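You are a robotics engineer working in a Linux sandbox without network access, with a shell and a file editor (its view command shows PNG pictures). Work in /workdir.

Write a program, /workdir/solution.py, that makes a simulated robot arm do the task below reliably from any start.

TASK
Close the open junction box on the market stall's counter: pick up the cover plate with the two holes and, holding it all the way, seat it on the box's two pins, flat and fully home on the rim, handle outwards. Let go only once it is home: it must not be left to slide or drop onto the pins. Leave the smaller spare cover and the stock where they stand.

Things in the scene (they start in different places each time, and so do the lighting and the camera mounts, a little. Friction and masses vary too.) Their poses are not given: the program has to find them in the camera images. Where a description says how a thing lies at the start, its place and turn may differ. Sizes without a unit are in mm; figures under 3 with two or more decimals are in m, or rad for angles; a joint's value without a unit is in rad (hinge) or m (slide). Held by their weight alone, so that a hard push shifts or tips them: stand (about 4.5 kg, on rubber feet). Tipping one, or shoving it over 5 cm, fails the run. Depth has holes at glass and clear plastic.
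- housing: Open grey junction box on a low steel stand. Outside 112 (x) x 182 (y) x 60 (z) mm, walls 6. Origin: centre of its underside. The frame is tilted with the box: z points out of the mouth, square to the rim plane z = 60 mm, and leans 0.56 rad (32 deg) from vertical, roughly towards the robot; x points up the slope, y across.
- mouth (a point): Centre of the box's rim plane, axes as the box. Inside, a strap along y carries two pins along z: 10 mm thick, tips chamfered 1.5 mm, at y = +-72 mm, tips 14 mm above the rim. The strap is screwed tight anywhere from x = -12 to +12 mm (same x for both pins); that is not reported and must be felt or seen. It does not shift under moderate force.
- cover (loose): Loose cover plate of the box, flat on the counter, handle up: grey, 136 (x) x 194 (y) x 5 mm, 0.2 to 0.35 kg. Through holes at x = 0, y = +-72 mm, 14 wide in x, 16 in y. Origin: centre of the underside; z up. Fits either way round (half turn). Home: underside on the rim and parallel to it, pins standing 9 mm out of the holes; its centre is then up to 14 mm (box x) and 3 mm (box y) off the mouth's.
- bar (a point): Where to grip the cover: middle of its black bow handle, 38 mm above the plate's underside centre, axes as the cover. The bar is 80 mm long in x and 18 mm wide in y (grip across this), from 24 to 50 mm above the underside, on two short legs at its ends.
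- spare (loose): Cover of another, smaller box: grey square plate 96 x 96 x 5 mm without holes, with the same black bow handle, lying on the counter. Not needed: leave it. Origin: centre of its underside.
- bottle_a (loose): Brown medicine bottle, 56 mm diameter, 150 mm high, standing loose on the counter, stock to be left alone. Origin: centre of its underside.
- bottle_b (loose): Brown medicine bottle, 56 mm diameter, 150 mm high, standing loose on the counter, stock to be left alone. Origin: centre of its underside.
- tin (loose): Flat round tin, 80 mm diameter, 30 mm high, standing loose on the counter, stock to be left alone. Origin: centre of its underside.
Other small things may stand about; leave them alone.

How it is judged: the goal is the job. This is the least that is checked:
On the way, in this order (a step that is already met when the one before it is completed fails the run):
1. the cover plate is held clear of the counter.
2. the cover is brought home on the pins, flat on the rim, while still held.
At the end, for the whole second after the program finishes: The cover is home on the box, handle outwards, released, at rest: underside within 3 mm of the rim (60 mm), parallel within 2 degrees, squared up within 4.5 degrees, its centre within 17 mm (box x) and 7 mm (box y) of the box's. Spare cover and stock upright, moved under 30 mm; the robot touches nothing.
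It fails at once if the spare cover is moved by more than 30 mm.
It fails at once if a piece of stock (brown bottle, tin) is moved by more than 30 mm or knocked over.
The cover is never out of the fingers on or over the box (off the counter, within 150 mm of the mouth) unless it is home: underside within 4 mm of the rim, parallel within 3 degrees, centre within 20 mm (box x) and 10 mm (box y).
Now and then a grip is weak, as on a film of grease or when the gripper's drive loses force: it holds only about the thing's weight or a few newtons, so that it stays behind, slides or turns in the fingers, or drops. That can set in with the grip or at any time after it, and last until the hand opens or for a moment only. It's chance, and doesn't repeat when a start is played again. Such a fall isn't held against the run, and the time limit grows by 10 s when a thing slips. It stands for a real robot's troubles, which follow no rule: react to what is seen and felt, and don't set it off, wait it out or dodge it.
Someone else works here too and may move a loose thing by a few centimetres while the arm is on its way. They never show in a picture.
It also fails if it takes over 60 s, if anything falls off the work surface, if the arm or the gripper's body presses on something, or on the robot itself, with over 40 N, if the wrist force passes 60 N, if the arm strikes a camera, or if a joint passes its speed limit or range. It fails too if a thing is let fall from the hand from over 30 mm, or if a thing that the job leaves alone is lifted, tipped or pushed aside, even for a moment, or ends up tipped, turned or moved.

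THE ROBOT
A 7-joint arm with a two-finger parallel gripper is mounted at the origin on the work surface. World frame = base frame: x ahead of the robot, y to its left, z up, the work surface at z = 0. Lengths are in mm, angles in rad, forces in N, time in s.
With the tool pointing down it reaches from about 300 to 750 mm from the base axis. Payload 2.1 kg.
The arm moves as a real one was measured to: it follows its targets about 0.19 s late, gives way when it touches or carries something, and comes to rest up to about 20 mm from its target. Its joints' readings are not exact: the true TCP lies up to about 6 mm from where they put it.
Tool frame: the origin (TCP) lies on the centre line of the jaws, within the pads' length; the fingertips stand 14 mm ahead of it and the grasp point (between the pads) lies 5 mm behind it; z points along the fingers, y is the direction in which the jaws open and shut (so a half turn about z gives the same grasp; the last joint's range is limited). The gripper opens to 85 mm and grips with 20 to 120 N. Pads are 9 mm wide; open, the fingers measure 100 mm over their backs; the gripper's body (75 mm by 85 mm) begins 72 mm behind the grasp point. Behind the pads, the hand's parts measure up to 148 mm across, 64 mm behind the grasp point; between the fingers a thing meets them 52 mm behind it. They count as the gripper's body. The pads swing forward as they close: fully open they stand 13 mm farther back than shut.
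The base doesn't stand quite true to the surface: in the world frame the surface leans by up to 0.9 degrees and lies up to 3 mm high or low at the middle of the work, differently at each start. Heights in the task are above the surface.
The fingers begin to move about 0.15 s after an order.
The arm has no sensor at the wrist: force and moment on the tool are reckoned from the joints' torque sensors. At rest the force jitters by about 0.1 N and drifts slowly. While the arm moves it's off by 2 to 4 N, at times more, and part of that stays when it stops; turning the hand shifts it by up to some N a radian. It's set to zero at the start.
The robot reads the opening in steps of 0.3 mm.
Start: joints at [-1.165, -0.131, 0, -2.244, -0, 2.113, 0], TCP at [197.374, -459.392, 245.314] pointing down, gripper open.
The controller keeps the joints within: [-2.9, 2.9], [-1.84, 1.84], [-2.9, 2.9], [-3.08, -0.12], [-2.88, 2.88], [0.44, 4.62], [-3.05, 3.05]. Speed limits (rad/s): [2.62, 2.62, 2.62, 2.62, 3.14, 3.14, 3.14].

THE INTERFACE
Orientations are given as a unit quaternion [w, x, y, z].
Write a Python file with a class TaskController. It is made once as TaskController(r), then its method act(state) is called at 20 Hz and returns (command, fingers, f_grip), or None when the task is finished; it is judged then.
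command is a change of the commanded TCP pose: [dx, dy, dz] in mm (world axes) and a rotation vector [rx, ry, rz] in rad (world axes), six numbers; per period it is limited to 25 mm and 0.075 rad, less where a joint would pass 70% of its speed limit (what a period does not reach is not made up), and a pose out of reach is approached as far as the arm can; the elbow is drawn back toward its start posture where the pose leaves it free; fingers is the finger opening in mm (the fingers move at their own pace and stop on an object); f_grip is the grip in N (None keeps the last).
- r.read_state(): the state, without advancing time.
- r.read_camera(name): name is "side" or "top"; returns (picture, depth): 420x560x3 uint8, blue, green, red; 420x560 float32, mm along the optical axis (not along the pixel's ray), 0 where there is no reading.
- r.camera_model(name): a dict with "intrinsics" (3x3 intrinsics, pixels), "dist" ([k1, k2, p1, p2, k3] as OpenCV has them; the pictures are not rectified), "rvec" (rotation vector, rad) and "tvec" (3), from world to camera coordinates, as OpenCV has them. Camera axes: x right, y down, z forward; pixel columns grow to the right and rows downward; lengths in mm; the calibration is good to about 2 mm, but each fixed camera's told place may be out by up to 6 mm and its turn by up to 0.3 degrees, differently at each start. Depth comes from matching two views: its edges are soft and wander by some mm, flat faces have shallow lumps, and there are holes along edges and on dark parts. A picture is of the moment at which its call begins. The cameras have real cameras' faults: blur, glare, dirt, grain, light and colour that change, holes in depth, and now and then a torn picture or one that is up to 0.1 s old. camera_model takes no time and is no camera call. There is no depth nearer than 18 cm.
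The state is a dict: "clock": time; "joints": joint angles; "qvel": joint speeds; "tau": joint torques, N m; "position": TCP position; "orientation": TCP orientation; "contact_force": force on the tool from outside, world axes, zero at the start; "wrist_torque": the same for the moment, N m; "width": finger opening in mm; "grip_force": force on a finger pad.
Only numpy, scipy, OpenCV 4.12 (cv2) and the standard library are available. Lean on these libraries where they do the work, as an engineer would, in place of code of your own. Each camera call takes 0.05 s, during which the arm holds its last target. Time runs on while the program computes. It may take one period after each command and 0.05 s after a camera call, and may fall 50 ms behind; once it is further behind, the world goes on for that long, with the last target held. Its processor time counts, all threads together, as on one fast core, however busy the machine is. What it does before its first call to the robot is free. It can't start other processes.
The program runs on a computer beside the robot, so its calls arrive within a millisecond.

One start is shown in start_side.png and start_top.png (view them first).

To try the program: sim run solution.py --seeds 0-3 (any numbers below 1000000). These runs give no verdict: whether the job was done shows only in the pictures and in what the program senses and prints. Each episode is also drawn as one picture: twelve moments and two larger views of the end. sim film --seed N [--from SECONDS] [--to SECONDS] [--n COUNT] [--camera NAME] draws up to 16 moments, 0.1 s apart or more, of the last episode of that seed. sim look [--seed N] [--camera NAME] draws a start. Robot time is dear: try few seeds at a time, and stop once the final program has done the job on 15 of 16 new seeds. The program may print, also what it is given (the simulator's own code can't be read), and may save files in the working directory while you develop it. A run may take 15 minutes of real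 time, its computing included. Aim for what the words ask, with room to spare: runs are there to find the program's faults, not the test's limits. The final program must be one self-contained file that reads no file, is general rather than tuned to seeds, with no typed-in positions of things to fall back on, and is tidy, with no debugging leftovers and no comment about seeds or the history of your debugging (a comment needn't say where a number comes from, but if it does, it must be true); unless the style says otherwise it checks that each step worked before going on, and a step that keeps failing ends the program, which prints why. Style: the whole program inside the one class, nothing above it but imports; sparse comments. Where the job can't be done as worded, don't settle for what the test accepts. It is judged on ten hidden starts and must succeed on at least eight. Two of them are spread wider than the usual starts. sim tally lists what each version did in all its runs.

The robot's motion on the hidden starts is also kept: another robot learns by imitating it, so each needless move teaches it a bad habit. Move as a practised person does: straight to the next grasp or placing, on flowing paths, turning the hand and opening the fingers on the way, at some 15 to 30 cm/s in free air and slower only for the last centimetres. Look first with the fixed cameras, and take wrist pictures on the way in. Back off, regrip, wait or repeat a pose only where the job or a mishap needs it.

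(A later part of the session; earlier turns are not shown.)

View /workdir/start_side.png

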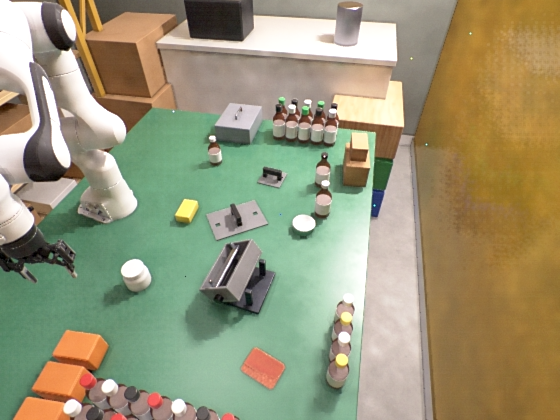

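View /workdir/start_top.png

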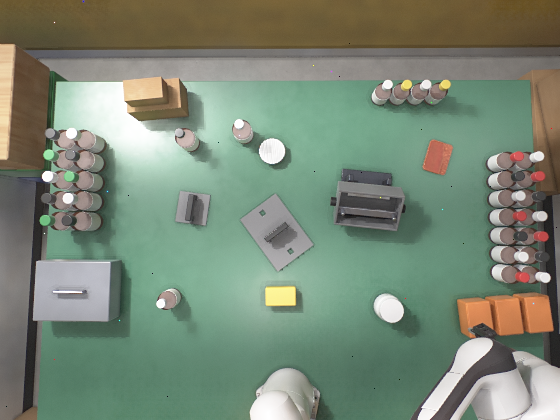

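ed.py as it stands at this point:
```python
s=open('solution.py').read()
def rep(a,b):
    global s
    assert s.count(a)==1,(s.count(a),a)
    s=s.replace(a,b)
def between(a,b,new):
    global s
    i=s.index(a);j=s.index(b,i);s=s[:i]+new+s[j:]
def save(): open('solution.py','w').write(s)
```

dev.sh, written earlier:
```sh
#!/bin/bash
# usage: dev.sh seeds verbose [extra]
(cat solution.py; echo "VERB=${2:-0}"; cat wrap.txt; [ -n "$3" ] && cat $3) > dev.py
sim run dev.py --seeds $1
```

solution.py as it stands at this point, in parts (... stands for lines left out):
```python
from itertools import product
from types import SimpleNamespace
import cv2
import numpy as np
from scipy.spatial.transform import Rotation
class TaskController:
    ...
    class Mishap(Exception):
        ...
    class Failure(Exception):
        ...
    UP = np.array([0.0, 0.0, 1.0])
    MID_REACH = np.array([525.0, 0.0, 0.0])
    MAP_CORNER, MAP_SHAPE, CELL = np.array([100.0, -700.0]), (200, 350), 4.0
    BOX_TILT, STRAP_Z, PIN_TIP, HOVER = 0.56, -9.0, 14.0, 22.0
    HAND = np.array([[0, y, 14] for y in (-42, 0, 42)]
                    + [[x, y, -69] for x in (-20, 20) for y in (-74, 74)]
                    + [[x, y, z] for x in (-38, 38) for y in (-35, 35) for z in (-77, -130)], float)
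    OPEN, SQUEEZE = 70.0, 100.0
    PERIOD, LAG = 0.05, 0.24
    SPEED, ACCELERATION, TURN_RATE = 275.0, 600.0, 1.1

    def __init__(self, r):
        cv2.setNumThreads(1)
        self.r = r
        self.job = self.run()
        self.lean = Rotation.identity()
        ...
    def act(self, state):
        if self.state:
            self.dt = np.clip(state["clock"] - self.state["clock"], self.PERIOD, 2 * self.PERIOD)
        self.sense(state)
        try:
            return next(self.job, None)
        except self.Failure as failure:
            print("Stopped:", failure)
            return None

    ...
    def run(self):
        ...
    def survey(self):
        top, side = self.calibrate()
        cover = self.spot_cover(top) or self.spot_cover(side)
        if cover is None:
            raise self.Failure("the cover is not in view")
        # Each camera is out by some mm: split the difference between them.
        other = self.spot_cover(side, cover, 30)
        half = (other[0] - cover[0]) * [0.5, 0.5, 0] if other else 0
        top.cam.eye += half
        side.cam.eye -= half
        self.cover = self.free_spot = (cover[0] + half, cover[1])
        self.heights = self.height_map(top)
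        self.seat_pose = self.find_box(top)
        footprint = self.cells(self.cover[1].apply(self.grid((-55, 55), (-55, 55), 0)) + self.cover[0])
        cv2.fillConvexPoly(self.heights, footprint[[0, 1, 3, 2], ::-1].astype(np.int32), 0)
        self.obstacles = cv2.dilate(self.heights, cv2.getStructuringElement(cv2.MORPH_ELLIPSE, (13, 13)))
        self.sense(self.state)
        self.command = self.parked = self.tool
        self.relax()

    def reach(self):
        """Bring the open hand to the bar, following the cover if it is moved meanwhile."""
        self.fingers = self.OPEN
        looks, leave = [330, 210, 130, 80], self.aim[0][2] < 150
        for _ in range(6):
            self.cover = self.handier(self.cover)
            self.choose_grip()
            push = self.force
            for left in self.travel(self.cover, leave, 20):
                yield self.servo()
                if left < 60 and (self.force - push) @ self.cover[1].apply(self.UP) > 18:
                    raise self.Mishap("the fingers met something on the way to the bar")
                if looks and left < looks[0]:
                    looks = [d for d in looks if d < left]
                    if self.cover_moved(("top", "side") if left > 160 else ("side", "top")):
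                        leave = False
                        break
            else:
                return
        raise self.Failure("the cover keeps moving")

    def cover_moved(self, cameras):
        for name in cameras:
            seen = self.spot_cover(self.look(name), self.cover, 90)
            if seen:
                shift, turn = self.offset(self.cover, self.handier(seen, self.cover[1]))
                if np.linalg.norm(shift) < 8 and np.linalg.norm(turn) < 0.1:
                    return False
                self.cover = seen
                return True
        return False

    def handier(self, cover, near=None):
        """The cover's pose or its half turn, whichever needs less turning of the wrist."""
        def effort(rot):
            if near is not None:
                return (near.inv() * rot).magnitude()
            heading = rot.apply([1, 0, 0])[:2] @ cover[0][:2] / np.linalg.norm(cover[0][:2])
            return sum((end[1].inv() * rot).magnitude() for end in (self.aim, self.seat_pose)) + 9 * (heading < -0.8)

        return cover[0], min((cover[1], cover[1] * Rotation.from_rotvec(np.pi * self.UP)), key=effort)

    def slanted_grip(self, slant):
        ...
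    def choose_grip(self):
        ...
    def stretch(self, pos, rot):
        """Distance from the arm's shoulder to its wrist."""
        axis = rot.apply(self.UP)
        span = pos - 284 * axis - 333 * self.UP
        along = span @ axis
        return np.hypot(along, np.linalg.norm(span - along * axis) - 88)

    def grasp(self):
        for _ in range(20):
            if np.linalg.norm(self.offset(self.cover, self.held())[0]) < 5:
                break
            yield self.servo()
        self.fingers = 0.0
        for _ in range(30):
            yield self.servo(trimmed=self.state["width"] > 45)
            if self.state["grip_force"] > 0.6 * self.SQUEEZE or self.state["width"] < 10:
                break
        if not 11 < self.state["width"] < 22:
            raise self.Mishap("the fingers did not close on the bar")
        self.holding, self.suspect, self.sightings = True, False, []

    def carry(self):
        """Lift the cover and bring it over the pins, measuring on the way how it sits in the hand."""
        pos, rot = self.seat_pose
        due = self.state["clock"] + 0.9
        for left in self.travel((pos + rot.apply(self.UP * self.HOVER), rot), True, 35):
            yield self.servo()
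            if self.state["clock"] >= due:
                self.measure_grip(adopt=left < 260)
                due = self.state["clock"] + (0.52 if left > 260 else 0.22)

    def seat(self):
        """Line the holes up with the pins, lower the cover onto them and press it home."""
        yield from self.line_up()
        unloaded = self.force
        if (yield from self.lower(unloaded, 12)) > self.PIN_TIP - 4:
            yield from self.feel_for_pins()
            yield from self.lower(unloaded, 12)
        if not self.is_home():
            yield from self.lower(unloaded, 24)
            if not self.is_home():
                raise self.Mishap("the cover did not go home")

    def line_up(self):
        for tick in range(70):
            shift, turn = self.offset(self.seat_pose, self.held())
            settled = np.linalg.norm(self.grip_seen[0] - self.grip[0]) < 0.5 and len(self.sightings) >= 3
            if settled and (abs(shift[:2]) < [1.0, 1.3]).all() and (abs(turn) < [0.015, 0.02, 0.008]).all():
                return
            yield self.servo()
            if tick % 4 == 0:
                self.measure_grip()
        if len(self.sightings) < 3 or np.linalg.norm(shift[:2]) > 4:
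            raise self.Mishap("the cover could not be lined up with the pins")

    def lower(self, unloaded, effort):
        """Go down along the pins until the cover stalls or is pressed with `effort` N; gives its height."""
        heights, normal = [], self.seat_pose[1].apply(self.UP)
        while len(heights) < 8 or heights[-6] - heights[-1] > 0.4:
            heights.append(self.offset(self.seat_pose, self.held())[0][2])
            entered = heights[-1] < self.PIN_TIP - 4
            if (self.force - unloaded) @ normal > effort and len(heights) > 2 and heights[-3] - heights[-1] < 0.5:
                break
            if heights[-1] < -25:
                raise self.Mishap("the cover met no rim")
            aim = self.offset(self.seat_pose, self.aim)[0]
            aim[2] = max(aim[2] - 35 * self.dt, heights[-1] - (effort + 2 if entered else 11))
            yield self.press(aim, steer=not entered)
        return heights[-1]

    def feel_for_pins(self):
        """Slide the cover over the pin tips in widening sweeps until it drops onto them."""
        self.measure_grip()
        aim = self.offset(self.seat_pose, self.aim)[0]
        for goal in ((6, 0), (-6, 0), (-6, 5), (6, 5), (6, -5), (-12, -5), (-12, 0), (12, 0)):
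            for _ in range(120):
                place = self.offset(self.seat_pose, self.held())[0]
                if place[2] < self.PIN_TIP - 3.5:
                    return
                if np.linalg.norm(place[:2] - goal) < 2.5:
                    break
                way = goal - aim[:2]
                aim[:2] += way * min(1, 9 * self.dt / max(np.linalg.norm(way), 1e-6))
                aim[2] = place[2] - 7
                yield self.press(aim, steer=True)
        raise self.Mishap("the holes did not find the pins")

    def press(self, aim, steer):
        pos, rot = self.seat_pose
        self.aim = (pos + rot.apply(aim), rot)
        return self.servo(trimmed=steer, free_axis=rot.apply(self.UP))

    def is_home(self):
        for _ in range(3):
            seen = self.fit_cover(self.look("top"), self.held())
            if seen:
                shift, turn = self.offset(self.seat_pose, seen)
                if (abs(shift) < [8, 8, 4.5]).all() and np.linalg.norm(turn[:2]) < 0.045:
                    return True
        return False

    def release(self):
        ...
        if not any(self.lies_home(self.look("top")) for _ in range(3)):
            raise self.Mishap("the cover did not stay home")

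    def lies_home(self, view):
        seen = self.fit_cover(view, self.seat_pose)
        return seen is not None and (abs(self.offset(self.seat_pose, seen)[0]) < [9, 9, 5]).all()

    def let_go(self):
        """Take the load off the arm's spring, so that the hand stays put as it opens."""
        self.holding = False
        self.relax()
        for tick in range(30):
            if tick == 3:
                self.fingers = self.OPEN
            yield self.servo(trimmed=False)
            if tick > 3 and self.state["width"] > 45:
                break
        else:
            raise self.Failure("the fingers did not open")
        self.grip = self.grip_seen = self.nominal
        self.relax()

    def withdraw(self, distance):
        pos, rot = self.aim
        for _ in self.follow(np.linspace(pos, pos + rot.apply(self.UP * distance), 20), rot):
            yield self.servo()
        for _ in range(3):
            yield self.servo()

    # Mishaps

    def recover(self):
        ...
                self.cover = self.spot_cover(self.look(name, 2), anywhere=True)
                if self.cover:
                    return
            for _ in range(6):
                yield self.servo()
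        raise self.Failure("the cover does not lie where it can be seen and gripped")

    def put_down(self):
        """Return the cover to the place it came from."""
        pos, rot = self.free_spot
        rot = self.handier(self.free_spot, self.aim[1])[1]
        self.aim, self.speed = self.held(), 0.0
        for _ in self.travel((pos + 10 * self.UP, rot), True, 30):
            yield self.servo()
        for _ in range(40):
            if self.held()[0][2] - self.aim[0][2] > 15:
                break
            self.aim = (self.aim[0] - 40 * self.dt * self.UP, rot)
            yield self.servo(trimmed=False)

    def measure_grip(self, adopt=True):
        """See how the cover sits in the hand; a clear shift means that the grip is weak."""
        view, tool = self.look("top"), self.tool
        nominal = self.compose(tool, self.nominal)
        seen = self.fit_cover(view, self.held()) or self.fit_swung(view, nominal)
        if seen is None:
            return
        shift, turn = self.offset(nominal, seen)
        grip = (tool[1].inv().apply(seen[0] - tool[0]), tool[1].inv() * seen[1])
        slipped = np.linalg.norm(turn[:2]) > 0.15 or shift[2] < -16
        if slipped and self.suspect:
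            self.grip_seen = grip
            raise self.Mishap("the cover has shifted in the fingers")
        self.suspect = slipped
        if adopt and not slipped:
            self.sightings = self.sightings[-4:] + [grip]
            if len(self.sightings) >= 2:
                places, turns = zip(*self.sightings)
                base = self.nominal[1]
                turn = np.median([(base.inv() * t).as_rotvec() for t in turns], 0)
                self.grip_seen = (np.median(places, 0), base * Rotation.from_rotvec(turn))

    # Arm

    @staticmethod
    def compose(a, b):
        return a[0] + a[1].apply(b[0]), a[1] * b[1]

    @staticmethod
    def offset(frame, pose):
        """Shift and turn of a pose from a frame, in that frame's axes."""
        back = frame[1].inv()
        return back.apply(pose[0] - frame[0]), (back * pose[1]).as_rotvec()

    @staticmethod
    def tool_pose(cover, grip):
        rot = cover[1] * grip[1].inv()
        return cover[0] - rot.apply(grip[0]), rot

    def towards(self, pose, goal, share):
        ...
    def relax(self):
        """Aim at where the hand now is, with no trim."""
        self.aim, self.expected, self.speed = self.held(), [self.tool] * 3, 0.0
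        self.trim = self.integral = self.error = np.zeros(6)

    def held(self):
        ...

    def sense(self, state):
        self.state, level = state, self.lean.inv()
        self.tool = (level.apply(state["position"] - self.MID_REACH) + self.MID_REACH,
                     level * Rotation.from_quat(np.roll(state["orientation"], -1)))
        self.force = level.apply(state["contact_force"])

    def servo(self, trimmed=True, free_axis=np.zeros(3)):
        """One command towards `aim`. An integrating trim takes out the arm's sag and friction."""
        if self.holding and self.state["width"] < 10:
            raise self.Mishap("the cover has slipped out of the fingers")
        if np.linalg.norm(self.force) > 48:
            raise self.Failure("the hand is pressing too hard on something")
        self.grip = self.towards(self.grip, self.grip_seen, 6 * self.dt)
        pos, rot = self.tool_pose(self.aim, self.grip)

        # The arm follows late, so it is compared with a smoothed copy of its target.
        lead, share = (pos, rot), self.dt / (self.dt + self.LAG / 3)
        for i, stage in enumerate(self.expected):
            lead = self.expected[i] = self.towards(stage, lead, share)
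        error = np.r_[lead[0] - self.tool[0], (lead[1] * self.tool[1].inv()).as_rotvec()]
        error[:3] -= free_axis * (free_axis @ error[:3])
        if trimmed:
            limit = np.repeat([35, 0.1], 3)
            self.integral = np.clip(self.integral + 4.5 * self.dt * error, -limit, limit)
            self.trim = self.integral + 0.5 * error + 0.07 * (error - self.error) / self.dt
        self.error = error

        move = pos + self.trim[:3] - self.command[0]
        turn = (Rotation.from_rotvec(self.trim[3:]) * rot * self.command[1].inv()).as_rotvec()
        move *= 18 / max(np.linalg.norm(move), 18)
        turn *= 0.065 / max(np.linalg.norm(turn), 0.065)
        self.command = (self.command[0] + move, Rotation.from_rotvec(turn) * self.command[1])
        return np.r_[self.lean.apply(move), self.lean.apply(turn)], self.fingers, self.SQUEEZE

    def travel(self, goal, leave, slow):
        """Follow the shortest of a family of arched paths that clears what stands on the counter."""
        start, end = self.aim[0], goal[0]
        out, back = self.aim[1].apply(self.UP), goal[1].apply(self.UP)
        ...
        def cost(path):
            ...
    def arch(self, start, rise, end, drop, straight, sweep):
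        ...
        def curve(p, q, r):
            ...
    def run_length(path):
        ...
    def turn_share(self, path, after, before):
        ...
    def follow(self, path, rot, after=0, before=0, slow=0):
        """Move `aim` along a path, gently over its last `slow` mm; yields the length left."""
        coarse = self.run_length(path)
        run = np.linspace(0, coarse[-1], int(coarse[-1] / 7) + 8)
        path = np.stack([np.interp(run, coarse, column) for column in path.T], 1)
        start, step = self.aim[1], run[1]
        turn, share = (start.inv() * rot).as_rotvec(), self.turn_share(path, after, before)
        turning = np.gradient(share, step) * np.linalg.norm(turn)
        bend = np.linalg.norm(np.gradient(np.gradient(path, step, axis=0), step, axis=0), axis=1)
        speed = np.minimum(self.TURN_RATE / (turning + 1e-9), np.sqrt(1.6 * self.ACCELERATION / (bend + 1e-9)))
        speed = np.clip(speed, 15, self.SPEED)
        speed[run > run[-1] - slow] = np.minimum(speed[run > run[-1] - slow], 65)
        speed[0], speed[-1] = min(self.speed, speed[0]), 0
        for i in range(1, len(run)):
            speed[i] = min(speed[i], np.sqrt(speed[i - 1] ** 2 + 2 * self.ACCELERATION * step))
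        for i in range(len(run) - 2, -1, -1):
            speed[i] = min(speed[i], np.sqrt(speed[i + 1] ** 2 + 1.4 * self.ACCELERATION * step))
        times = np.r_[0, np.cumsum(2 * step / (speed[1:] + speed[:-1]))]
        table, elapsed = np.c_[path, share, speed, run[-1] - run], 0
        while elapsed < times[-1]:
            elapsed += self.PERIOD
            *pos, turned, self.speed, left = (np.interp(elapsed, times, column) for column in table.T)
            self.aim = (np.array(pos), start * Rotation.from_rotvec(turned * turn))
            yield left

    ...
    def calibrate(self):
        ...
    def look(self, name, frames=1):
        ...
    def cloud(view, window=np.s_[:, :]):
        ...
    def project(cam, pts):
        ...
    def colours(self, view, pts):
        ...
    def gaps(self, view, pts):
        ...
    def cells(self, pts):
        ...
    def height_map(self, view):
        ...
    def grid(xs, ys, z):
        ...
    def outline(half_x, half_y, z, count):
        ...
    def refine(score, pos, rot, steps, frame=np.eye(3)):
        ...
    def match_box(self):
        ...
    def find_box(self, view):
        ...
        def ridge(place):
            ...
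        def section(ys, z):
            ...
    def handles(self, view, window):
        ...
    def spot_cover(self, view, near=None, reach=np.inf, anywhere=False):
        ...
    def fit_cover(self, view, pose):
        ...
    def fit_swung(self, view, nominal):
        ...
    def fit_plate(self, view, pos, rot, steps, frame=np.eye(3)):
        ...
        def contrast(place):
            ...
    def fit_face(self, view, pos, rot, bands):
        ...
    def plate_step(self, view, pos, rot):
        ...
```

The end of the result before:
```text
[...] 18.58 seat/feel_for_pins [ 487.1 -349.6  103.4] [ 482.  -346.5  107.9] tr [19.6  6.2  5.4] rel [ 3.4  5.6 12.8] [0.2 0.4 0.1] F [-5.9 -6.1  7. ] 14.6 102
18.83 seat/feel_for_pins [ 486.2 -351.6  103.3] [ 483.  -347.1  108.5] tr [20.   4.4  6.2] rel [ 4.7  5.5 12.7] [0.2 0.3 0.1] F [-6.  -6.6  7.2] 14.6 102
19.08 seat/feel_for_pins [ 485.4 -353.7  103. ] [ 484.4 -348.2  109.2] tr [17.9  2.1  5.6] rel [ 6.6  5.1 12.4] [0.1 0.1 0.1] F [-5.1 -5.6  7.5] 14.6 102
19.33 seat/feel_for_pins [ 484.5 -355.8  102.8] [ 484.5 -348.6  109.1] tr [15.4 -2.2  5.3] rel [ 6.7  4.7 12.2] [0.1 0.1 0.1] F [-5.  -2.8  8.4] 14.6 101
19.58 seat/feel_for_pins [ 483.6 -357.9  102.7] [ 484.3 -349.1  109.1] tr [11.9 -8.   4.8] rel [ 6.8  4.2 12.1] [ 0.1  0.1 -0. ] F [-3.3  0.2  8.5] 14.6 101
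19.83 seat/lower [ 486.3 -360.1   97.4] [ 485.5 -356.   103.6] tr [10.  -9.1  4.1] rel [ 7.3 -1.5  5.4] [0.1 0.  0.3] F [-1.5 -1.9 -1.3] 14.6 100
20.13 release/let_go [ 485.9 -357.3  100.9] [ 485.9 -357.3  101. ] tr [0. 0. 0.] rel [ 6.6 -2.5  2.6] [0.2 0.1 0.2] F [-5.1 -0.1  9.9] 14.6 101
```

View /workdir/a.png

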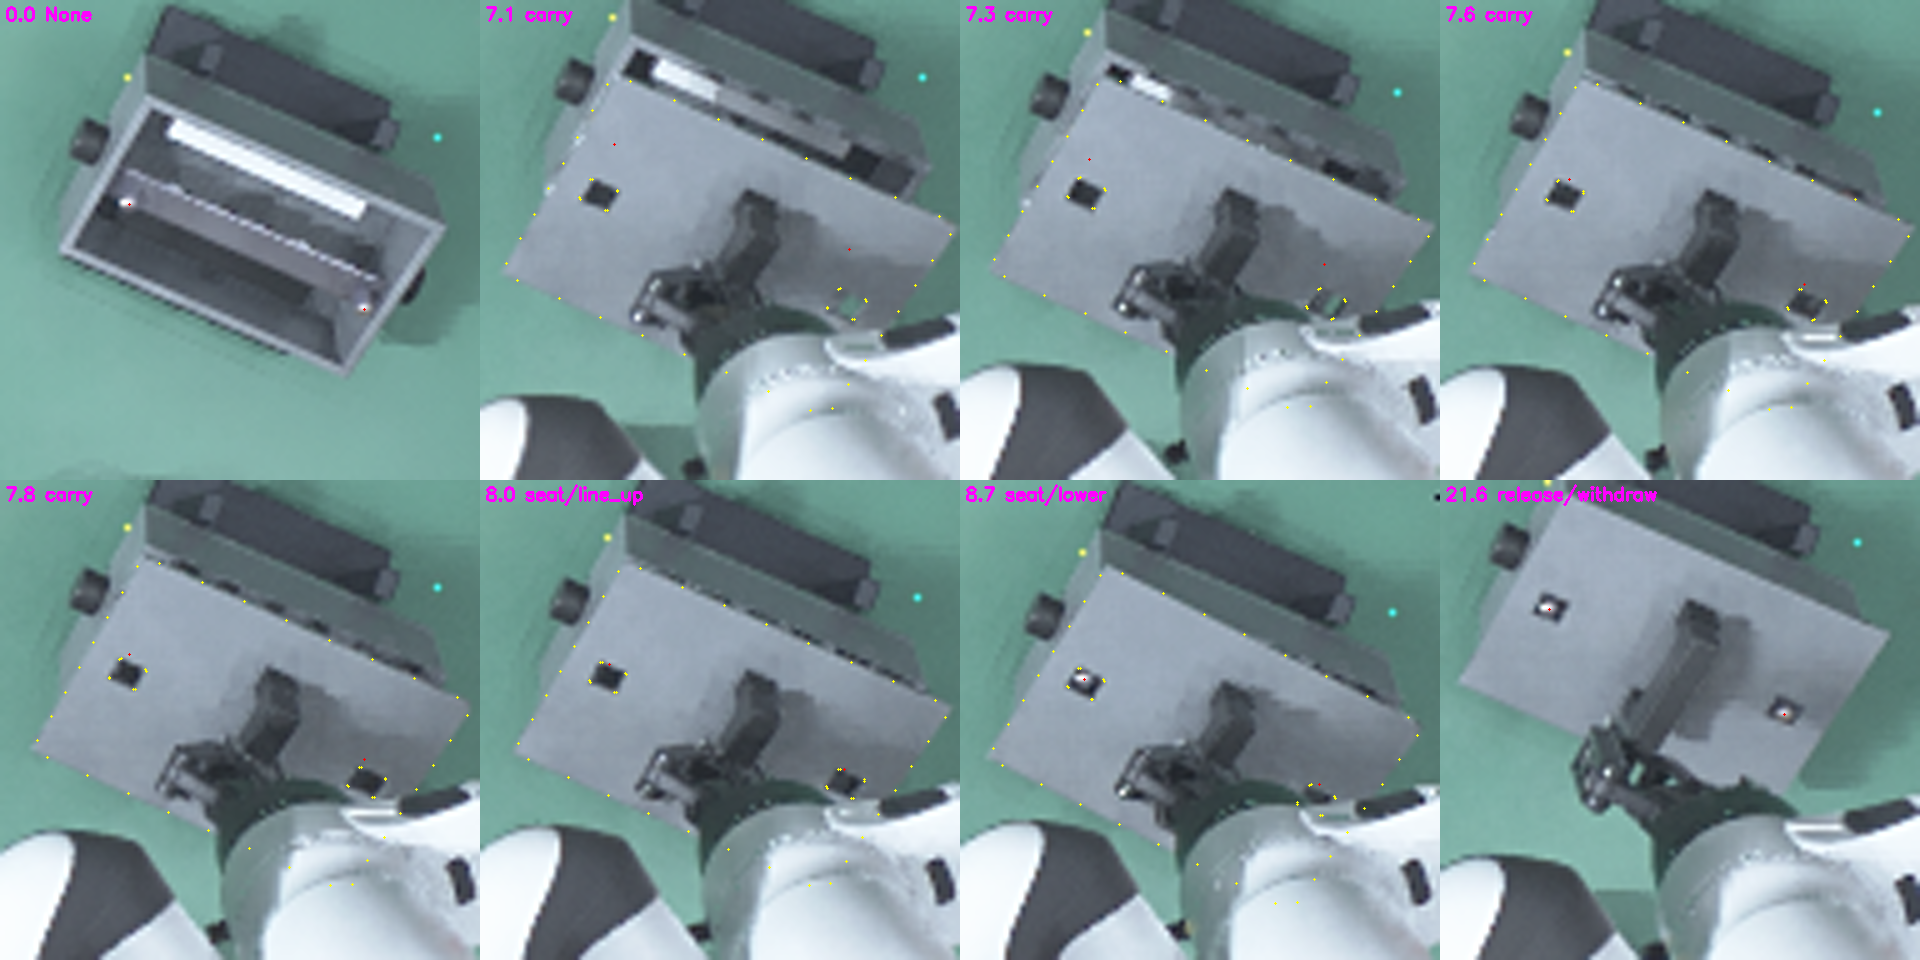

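```bash
cd /workdir; cat > plot.py <<'E'
import pickle,sys,numpy as np,cv2
out=[]
for f in sys.argv[1:]:
    log=[l for l in pickle.load(open(f,'rb'))[0] if l['cmd']];t=np.array([l['clock'] for l in log]);T=min(t[-1],30)
    P=np.array([l['position'] for l in log]);V=np.gradient(P,t,axis=0)
    rows=[(V,300,'tcp vel'),(np.array([l['cmd'][0][:3] for l in log]),20,'cmd'),(np.array([l['trim'][:3] for l in log]),30,'trim'),(np.array([l['rel'][0] for l in log]),25,'rel')]
    for Y,sc,n in rows:
        im=np.full((200,1800,3),255,np.uint8);cv2.line(im,(0,100),(1800,100),(180,)*3)
        for s in range(int(T)+1):cv2.line(im,(int(s/T*1800),0),(int(s/T*1800),200),(225,)*3)
        for k,c in enumerate(((0,0,255),(0,160,0),(255,0,0))):cv2.polylines(im,[np.c_[t/T*1800,100-Y[:,k]/sc*100].astype(np.int32)],False,c,1,cv2.LINE_AA)
        cv2.putText(im,'%s +-%d'%(n,sc),(5,15),0,.5,(0,0,0));im[-1]=0;out.append(im)
cv2.imwrite('a.png',np.vstack(out))
E
python3 plot.py logs/411_-388.pk logs/536_-205.pk
```

View /workdir/a.png

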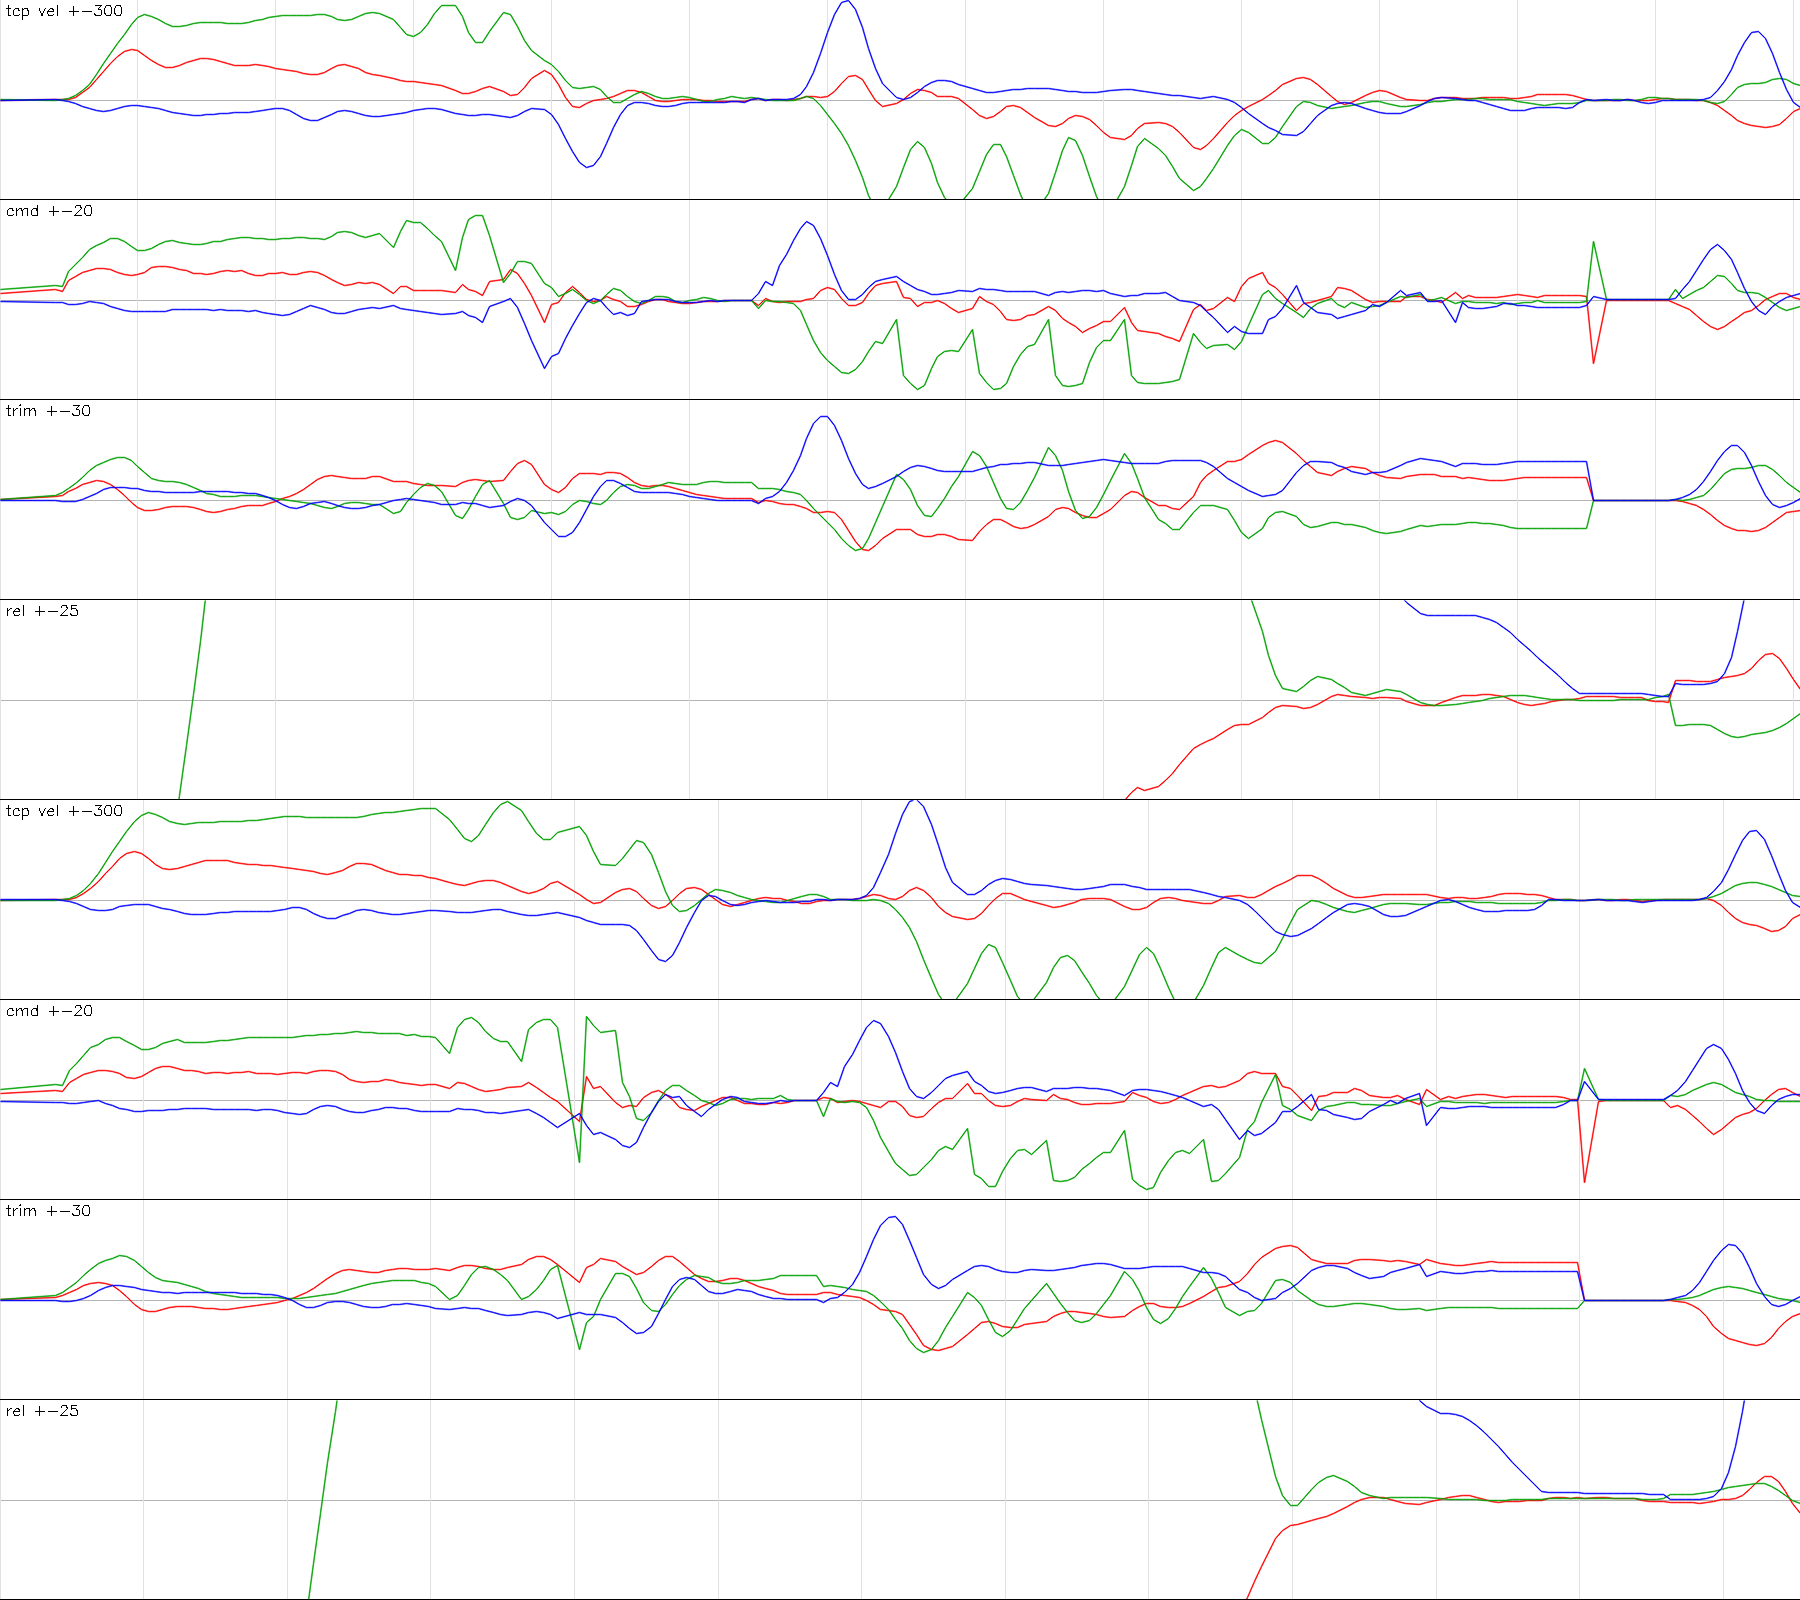

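```bash
cd /workdir; python3 - <<'E'
import ed
from ed import *
between("    def reach(self):","    def handier",'''    def reach(self):
        """Bring the open hand to the bar, following the cover if it is moved meanwhile."""
        self.fingers = self.OPEN
        checks, leave = [300, 190, 115, 70], self.aim[0][2] < 150
        for _ in range(6):
            self.cover = self.handier(self.cover)
            self.choose_grip()
            unloaded, cameras = self.force, []
            for left in self.travel(self.cover, leave, 20):
                if checks and left < checks[0]:
                    checks = [d for d in checks if d < left]
                    cameras = ["top", "side"] if left > 200 else ["side", "top"]
                yield self.servo(looking=bool(cameras))
                if left < 60 and (self.force - unloaded) @ self.cover[1].apply(self.UP) > 18:
                    raise self.Mishap("the fingers met something on the way to the bar")
                seen = cameras and self.spot_cover(self.look(cameras.pop(0)), self.cover, 90)
                if seen:
                    shift, turn = self.offset(self.cover, self.handier(seen, self.cover[1]))
                    if np.linalg.norm(shift) > 7 or np.linalg.norm(turn) > 0.1:
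                        self.cover, leave = seen, False
                        break
                    cameras = []
            else:
                return
        raise self.Failure("the cover keeps moving")

''')
between("    def grasp(self):","    def is_home",'''    def grasp(self):
        for _ in range(20):
            if (abs(self.offset(self.cover, self.held())[0]) < [6, 6, 10]).all():
                break
            yield self.servo()
        for _ in range(3):
            self.fingers = 0.0
            for _ in range(20):
                yield self.servo(trimmed=self.state["width"] > 35)
                if self.state["width"] < 10:
                    raise self.Mishap("the fingers missed the bar")
                if self.state["grip_force"] > 0.6 * self.SQUEEZE and self.state["width"] < 22:
                    self.holding, self.suspect, self.weak_time, self.sightings = True, False, 0.0, []
                    return
            if self.state["width"] >= 22:
                raise self.Mishap("the fingers are not square on the bar")
            yield from self.open_hand()
        raise self.Mishap("the fingers do not grip")

    def carry(self):
        """Lift the cover and bring it over the pins, measuring on the way how it sits in the hand."""
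        due = self.state["clock"] + 0.7
        for left in self.travel(self.over_pins([0, 0, self.HOVER]), True, 35):
            looking = self.state["clock"] >= due
            yield self.servo(looking=looking)
            self.check_squeeze()
            if looking:
                self.measure_grip(near=left < 220)
                due = self.state["clock"] + (0.62 if left > 330 else 0.22)

    def seat(self):
        """Lower the cover onto the pins and press it home; after a miss, lift it, look and try nearby."""
        for nudge in ((0, 0), (0, 0), (4, 0), (-4, 0), (0, 5), (0, -5), (8, 0), (-8, 0)):
            yield from self.line_up(np.r_[nudge, self.HOVER])
            unloaded = self.force
            for effort in (12, 22):
                if not (yield from self.lower(unloaded, effort)):
                    break
                if self.is_home():
                    return
            self.sightings = []
        raise self.Mishap("the cover did not go home")

    def over_pins(self, shift):
        return self.compose(self.seat_pose, (shift, Rotation.identity()))

    def line_up(self, hover):
        goal = self.over_pins(hover)
        for tick in range(70):
            shift, turn = self.offset(goal, self.held())
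            known = len(self.sightings) >= 3 and all(
                np.linalg.norm(self.offset(self.grip, grip)[0][:2]) < slack
                for grip, slack in ((self.grip_seen, 0.5), (self.sightings[-1], 2)))
            if known and (abs(shift) < [1.0, 1.3, 7]).all() and (abs(turn) < [0.015, 0.02, 0.008]).all():
                return
            self.aim = self.towards(self.aim, goal, 0.35)
            yield self.servo()
            self.check_squeeze()
            if tick % 3 == 2:
                self.measure_grip(near=True)
        if not self.sightings or np.linalg.norm(shift[:2]) > 4:
            raise self.Mishap("the cover could not be lined up with the pins")

    def lower(self, unloaded, effort):
        """Go down until the cover stalls or is pressed with `effort` N; tells if the pins have entered."""
        heights, normal = [], self.seat_pose[1].apply(self.UP)
        while len(heights) < 8 or heights[-6] - heights[-1] > 0.4:
            heights.append(self.offset(self.seat_pose, self.held())[0][2])
            entered = heights[-1] < self.PIN_TIP - 5
            pressed = (self.force - unloaded) @ normal > effort and len(heights) > 2 and heights[-3] - heights[-1] < 0.5
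            weak = self.state["grip_force"] < 0.5 * self.SQUEEZE and heights[-1] > self.PIN_TIP
            if pressed or weak or heights[-1] < -15:
                break
            aim = self.offset(self.seat_pose, self.aim)[0]
            aim[2] = max(aim[2] - 35 * self.dt, heights[-1] - (effort + 2 if entered else 11))
            self.aim = self.over_pins(aim)
            yield self.servo(trimmed=not entered, free_axis=normal)
        return entered

''')
between("    def let_go(self):","    def withdraw",'''    def let_go(self):
        """Take the load off the arm's spring, so that the hand stays put as it opens."""
        self.holding = False
        self.relax()
        for _ in range(4):
            yield self.servo(trimmed=False, stride=5)
        yield from self.open_hand()
        self.grip = self.grip_seen = self.nominal
        self.relax()

    def open_hand(self):
        self.fingers = self.OPEN
        for _ in range(30):
            yield self.servo(trimmed=False, stride=5)
            if self.state["width"] > 45:
                return
        raise self.Failure("the fingers did not open")

''')
between("    def put_down(self):","    # Arm",'''    def put_down(self):
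        """Return the cover to the place it came from."""
        pos, rot = self.handier(self.free_spot, self.aim[1])
        self.aim, self.speed, due = self.held(), 0.0, 0.0
        for left in self.travel((pos + 10 * self.UP, rot), self.aim[0][2] > 60, 30):
            looking = self.state["clock"] >= due
            yield self.servo(looking=looking)
            if looking:
                self.grip_seen = self.sight_grip("side") or self.grip_seen
                due = self.state["clock"] + 0.42
        for _ in range(40):
            if self.held()[0][2] - self.aim[0][2] > 18:
                break
            self.aim = (self.aim[0] - 40 * self.dt * self.UP, rot)
            yield self.servo(free_axis=self.UP)

    def check_squeeze(self):
        if self.state["grip_force"] > 0.5 * self.SQUEEZE:
            self.weak_time = 0.0
            return
        self.weak_time, self.sightings = self.weak_time + self.dt, []
        if self.weak_time > 0.5:
            raise self.Mishap("the grip has lost its force")

    def sight_grip(self, camera):
        view = self.look(camera)
        seen = self.fit_cover(view, self.held()) or self.fit_swung(view, self.compose(self.tool, self.nominal))
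        return seen and (self.offset(self.tool, seen)[0], self.tool[1].inv() * seen[1])

    def measure_grip(self, near):
        """Watch for the cover shifting in the hand. Near the box, use the camera that found the
        pins and steer by what it sees, so that its calibration error and the arm's both cancel."""
        grip = self.sight_grip("top" if near else "side")
        if grip is None:
            return
        shift, turn = self.offset(self.nominal, grip)
        slipped = np.linalg.norm(turn[:2]) > 0.17 or shift[2] < -18
        if slipped and self.suspect:
            self.grip_seen = grip
            raise self.Mishap("the cover has shifted in the fingers")
        self.suspect = slipped
        if near and not slipped:
            self.sightings = self.sightings[-4:] + [grip]
            if len(self.sightings) >= 2:
                shift, turn = np.median([self.offset(self.nominal, grip) for grip in self.sightings], 0)
                self.grip_seen = self.compose(self.nominal, (shift, Rotation.from_rotvec(turn)))

''')
rep("def servo(self, trimmed=True, free_axis=np.zeros(3)):","def servo(self, trimmed=True, free_axis=np.zeros(3), looking=False, stride=24.0):")
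between("        # The arm follows late","        turn = (Rotation.from_rotvec(self.trim[3:])",'''        # The arm follows late, so it is compared with a smoothed copy of its target.
        ticks = round(self.dt / self.PERIOD)
        for tick in range(1, ticks + 1):
            lead = self.towards(self.target, (pos, rot), tick / ticks)
            for i, stage in enumerate(self.expected):
                lead = self.expected[i] = self.towards(stage, lead, self.PERIOD / (self.PERIOD + self.LAG / 3))
        error = np.r_[lead[0] - self.tool[0], (lead[1] * self.tool[1].inv()).as_rotvec()]
        error[:3] -= free_axis * (free_axis @ error[:3])
        if trimmed:
            gain, limit = np.interp(self.speed, [70, 250], [4.2, 2.2]), np.repeat([35, 0.1], 3)
            self.integral = np.clip(self.integral + gain * self.dt * error, -limit, limit)
            self.trim = self.integral + 0.3 * error + 0.06 * (error - self.error) / self.dt
        # A target is held for two periods when a picture follows it: set it half a period ahead.
        ahead = self.towards(self.target, (pos, rot), 1 + 0.5 * looking / ticks)
        self.error, self.target, (pos, rot) = error, (pos, rot), ahead

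        move = pos + self.trim[:3] - self.command[0]
''')
rep("18 / max(np.linalg.norm(move), 18)","stride / max(np.linalg.norm(move), stride)")
rep("self.aim, self.expected, self.speed = self.held(), [self.tool] * 3, 0.0","self.aim, self.target, self.expected, self.speed = self.held(), self.tool, [self.tool] * 3, 0.0")
rep("elapsed += self.PERIOD","elapsed += self.dt")
rep("275.0, 600.0, 1.1","260.0, 550.0, 0.9")
rep("np.clip(state[\"clock\"] - self.state[\"clock\"], self.PERIOD, 2 * self.PERIOD)","self.PERIOD * (1 + (state[\"clock\"] - self.state[\"clock\"] > 1.5 * self.PERIOD))")
rep("        self.command = self.parked = self.tool\n","        self.command = self.parked = self.tool\n        self.state = dict(self.state, clock=self.r.read_state()[\"clock\"])\n") if 0 else None
save()
s=open('wrap.txt').read()
a=s.index("    def cover_moved");b=s.index("    def act")
s=s[:a]+'''    def choose_grip(s):
        super().choose_grip();print('   plan %.2f'%s.state['clock'],s.cover[0],'from',s.held()[0]-s.cover[0])
'''+s[b:]
open('wrap.txt','w').write(s)
E
./dev.sh 6-11 0
```

```text
seed 6: ran (11.47 s, 0.12 s of it while the program computed)
  peaks (forces smoothed over 0.04 s; joint_speed as a share of its limit): {'wrist_N': 14.63, 'joint_speed': 0.35}
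  printed:
       plan 0.00 [505.9 125.3   0. ] from [-305.4 -596.   209.6]
    0.00 reach [ 200.5 -470.7  209.6] err [-1.  -1.8  0.4] w 85.3 g 0
    3.92 grasp [507.  121.2   4.7] err [ 1.1 -4.2  4.7] w 69.9 g 0
    4.47 carry [508.4 122.9   1.7] err [ 2.5 -2.5 -0.4] w 15.0 g 99
    7.42 seat/line_up [ 1.5  0.7 25.7] [-0.3  0.4 -0. ] F [-3.  -0.6 -1.8] w 15.0
    7.53 seat/lower [ 0.6  0.9 23.1] [-0.2  0.4 -0.2] F [-3.2 -1.7 -1.6] w 15.0
    8.47 release/let_go [0.2 1.4 1.4] [ 0.2 -0.1 -0.1] F [-7.5  0.3 11.3] w 15.0
    8.72 release/let_go/open_hand [0.1 1.4 1.4] [ 0.3 -0.1 -0. ] F [-6.7  0.8  9.6] w 15.0
    9.12 release/withdraw [-1.7 -3.5  2.1] [0.1 0.3 0.7] F [-3.1  0.4  1.3] w 50.8
    The cover is home.
    10.12  [-2.9 -1.3 80.7] [ 0.2 -0.5  0.5] F [-2.7  0.1  3.8] w 69.9
    logs/404_-231.pk slant 21 q4min -2.81 q3max 0.41 fits .........
seed 7: ran (12.94 s, 0.14 s of it while the program computed)
  peaks (forces smoothed over 0.04 s; joint_speed as a share of its limit): {'wrist_N': 11.56, 'joint_speed': 0.25}
  printed:
       plan 0.00 [449.7 315.6   0. ] from [-249.  -775.8  218.3]
    0.00 reach [ 200.7 -460.3  218.3] err [-1.2 -1.7  0.3] w 85.3 g 0
    4.54 grasp [451.9 312.    5.9] err [ 2.2 -3.6  5.9] w 69.9 g 0
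    5.09 carry [452.1 315.4   3. ] err [ 2.4 -0.1  0.8] w 14.6 g 99
    8.74 seat/line_up [ 1.6 -0.  29.7] [-0.1 -0.   0. ] F [-2.5  0.1 -2.5] w 14.6
    8.84 seat/lower [ 0.6 -0.3 26.1] [-0.1  0.   0. ] F [-4.   0.5 -2.8] w 14.6
    9.94 release/let_go [0.8 0.2 1.1] [ 0.1 -0.1 -0.1] F [-5.1 -1.1  9.5] w 14.6
    10.19 release/let_go/open_hand [0.7 0.2 1. ] [ 0.1 -0.  -0.1] F [-5.1 -0.8 11.9] w 14.6
    10.59 release/withdraw [-4.2 -0.3  2.7] [-0.2 -0.  -0.1] F [-2.5  1.1  2.3] w 50.5
    The cover is home.
    11.59  [-7.6  0.1 81.9] [-0.1 -0.  -0.2] F [ 0.4 -1.8 -0.1] w 69.9
    logs/615_-259.pk slant 8 q4min -2.61 q3max 0.49 fits .........
seed 8: ran (13.58 s, 0.13 s of it while the program computed)
  peaks (forces smoothed over 0.04 s; joint_speed as a share of its limit): {'wrist_N': 10.64, 'joint_speed': 0.36}; upsets: ['cover was moved 16 mm at 2.4 s']
  printed:
       plan 0.00 [544.8 -14.9   0. ] from [-346.2 -451.4  207. ]
    0.00 reach [ 198.6 -466.3  207. ] err [-1.3 -1.6  0.5] w 85.3 g 0
       plan 2.58 [553.8  -1.7   0. ] from [-66.6 -89.5  98.1]
    3.63 grasp [550.7  -5.3   3.3] err [-3.1 -3.6  3.3] w 69.9 g 0
    4.18 carry [556.3  -4.2   2. ] err [ 2.5 -2.5 -0.1] w 14.6 g 100
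    6.98 seat/line_up [ 1.8  2.4 25.5] [0.2 0.1 0.1] F [ 1.4  2.5 -5.2] w 14.6
    9.08 seat/lower [ 0.9 -0.8 22.1] [-0.2 -0.1  0.2] F [ 2.2  1.9 -3.6] w 14.6
    10.58 release/let_go [0.3 0.1 0.2] [ 0.1 -0.  -0.4] F [-0.3  1.8  5.4] w 14.6
    10.83 release/let_go/open_hand [0.3 0.1 0.2] [ 0.1 -0.1 -0.4] F [0.8 2.2 5.4] w 14.6
    11.23 release/withdraw [0.9 0.8 1.6] [-0.1  0.   0.3] F [ 2.9  1.5 -1.5] w 50.5
    The cover is home.
    12.23  [-1.2  3.8 80.3] [-0.  -0.3  0.3] F [ 3.7  2.7 -2.2] w 69.9
    logs/532_-247.pk slant 13 q4min -2.56 q3max 0.36 fits ..................
seed 9: ran (14.0 s, 0.15 s of it while the program computed)
  peaks (forces smoothed over 0.04 s; joint_speed as a share of its limit): {'wrist_N': 10.39, 'joint_speed': 0.37}; upsets: ['cover was moved 22 mm at 3.1 s']
  printed:
       plan 0.00 [646.2 142.5   0. ] from [-447.9 -609.9  205.7]
    0.00 reach [ 198.4 -467.5  205.7] err [-1.2 -1.7  0.4] w 85.3 g 0
       plan 3.30 [627.  131.8   0. ] from [-40.8 -67.3  93.9]
    4.35 grasp [627.3 128.1   5.8] err [ 0.2 -3.7  5.8] w 69.9 g 0
    4.90 carry [629.2 130.8   3.1] err [ 2.2 -1.1  1. ] w 14.6 g 99
    8.10 seat/line_up [ 1.3  2.2 24.2] [ 0.   0.3 -0.2] F [-3.8 -0.9 -3.4] w 14.6
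    9.60 seat/lower [ 0.5 -0.7 21.7] [-0.1  0.1  0. ] F [-3.1  0.2 -2.4] w 14.6
    11.00 release/let_go [-0.5 -1.   1.9] [-0.  -0.2 -0.2] F [-3.6  3.   6.9] w 14.6
    11.25 release/let_go/open_hand [-0.5 -1.2  1.9] [-0.  -0.2 -0.2] F [-2.5  3.5  6.1] w 14.6
    11.65 release/withdraw [-6.  -8.8  5.7] [ 0.3 -0.3  1.1] F [-1.7  1.1  0.2] w 50.5
    The cover is home.
    12.65  [-7.9 -5.5 84.2] [ 0.4 -0.8  1.2] F [-1.2  0.8 -0. ] w 69.9
    logs/492_-265.pk slant 14 q4min -2.61 q3max 0.39 fits ................
seed 10: ran (13.18 s, 0.13 s of it while the program computed)
  peaks (forces smoothed over 0.04 s; joint_speed as a share of its limit): {'wrist_N': 14.23, 'joint_speed': 0.29}
  printed:
       plan 0.00 [501.1 327.3   0. ] from [-303.7 -791.   210.7]
    0.00 reach [ 197.4 -463.7  210.7] err [-1.1 -1.8  0.3] w 85.3 g 0
    4.58 grasp [505.  321.1   8.6] err [ 3.9 -6.2  8.6] w 69.9 g 0
    5.28 carry [503.7 327.3   0.9] err [ 2.5  0.1 -1.3] w 15.0 g 100
    8.88 seat/line_up [ 0.6  3.9 27.3] [0.1 0.1 0.3] F [-1.9 -2.2 -1.5] w 15.0
    9.03 seat/lower [ 0.3  0.8 23.8] [-0.1  0.   0.1] F [ 0.2 -2.2 -2.6] w 15.0
    10.18 release/let_go [-0.1  0.1  0.2] [0.1 0.  0. ] F [-5.8 -2.3 12.4] w 15.0
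    10.43 release/let_go/open_hand [-0.1  0.1  0.2] [0.1 0.  0. ] F [-5.7 -1.9 12.2] w 15.0
    10.83 release/withdraw [ 7.6 -4.5 -0.2] [ 0.2  0.4 -0.4] F [-0.4 -1.7  2. ] w 50.8
    The cover is home.
    11.83  [ 5.1 -4.8 79. ] [ 0.5  0.2 -0.4] F [-1.  -1.9 -0.1] w 69.9
    logs/531_-247.pk slant 13 q4min -2.62 q3max 0.47 fits ..........
seed 11: ran (11.93 s, 0.13 s of it while the program computed)
  peaks (forces smoothed over 0.04 s; joint_speed as a share of its limit): {'wrist_N': 15.6, 'joint_speed': 0.29}
  printed:
       plan 0.00 [579.  120.3   0. ] from [-376.6 -590.6  210.6]
    0.00 reach [ 202.5 -470.3  210.6] err [-1.1 -1.8  0.4] w 85.3 g 0
    4.03 grasp [579.1 116.5   7.2] err [ 0.1 -3.8  7.2] w 69.9 g 0
    4.58 carry [581.1 117.7   2.9] err [ 2.  -2.6  0.8] w 14.3 g 99
    8.03 seat/lower [-0.8  0.6 25.7] [ 0.1  0.5 -0.2] F [-1.3 -0.7 -1.7] w 14.3
    8.93 release/let_go [1.6 2.2 1.8] [ 0.3 -0.2 -0. ] F [-3.4  0.2 11.2] w 14.3
    9.18 release/let_go/open_hand [1.5 2.3 1.9] [ 0.5 -0.2 -0. ] F [-1.2 -1.   7.2] w 14.3
    9.58 release/withdraw [-2.3  3.7  4.8] [ 0.  -0.7  0.2] F [ 0.3 -0.7  1.9] w 50.1
    The cover is home.
    10.58  [-4.7  6.1 84. ] [ 0.3 -1.3  0.2] F [ 0.7 -0.9  0.2] w 69.9
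    logs/363_-341.pk slant 19 q4min -2.79 q3max 0.40 fits ..........
seed 6 drawn, picture: /workdir/pics/film_30_6.png
seed 7 drawn, picture: /workdir/pics/film_30_7.png
seed 8 drawn, picture: /workdir/pics/film_30_8.png
seed 9 drawn, picture: /workdir/pics/film_30_9.png
seed 10 drawn, picture: /workdir/pics/film_30_10.png
seed 11 drawn, picture: /workdir/pics/film_30_11.png
6 run
```

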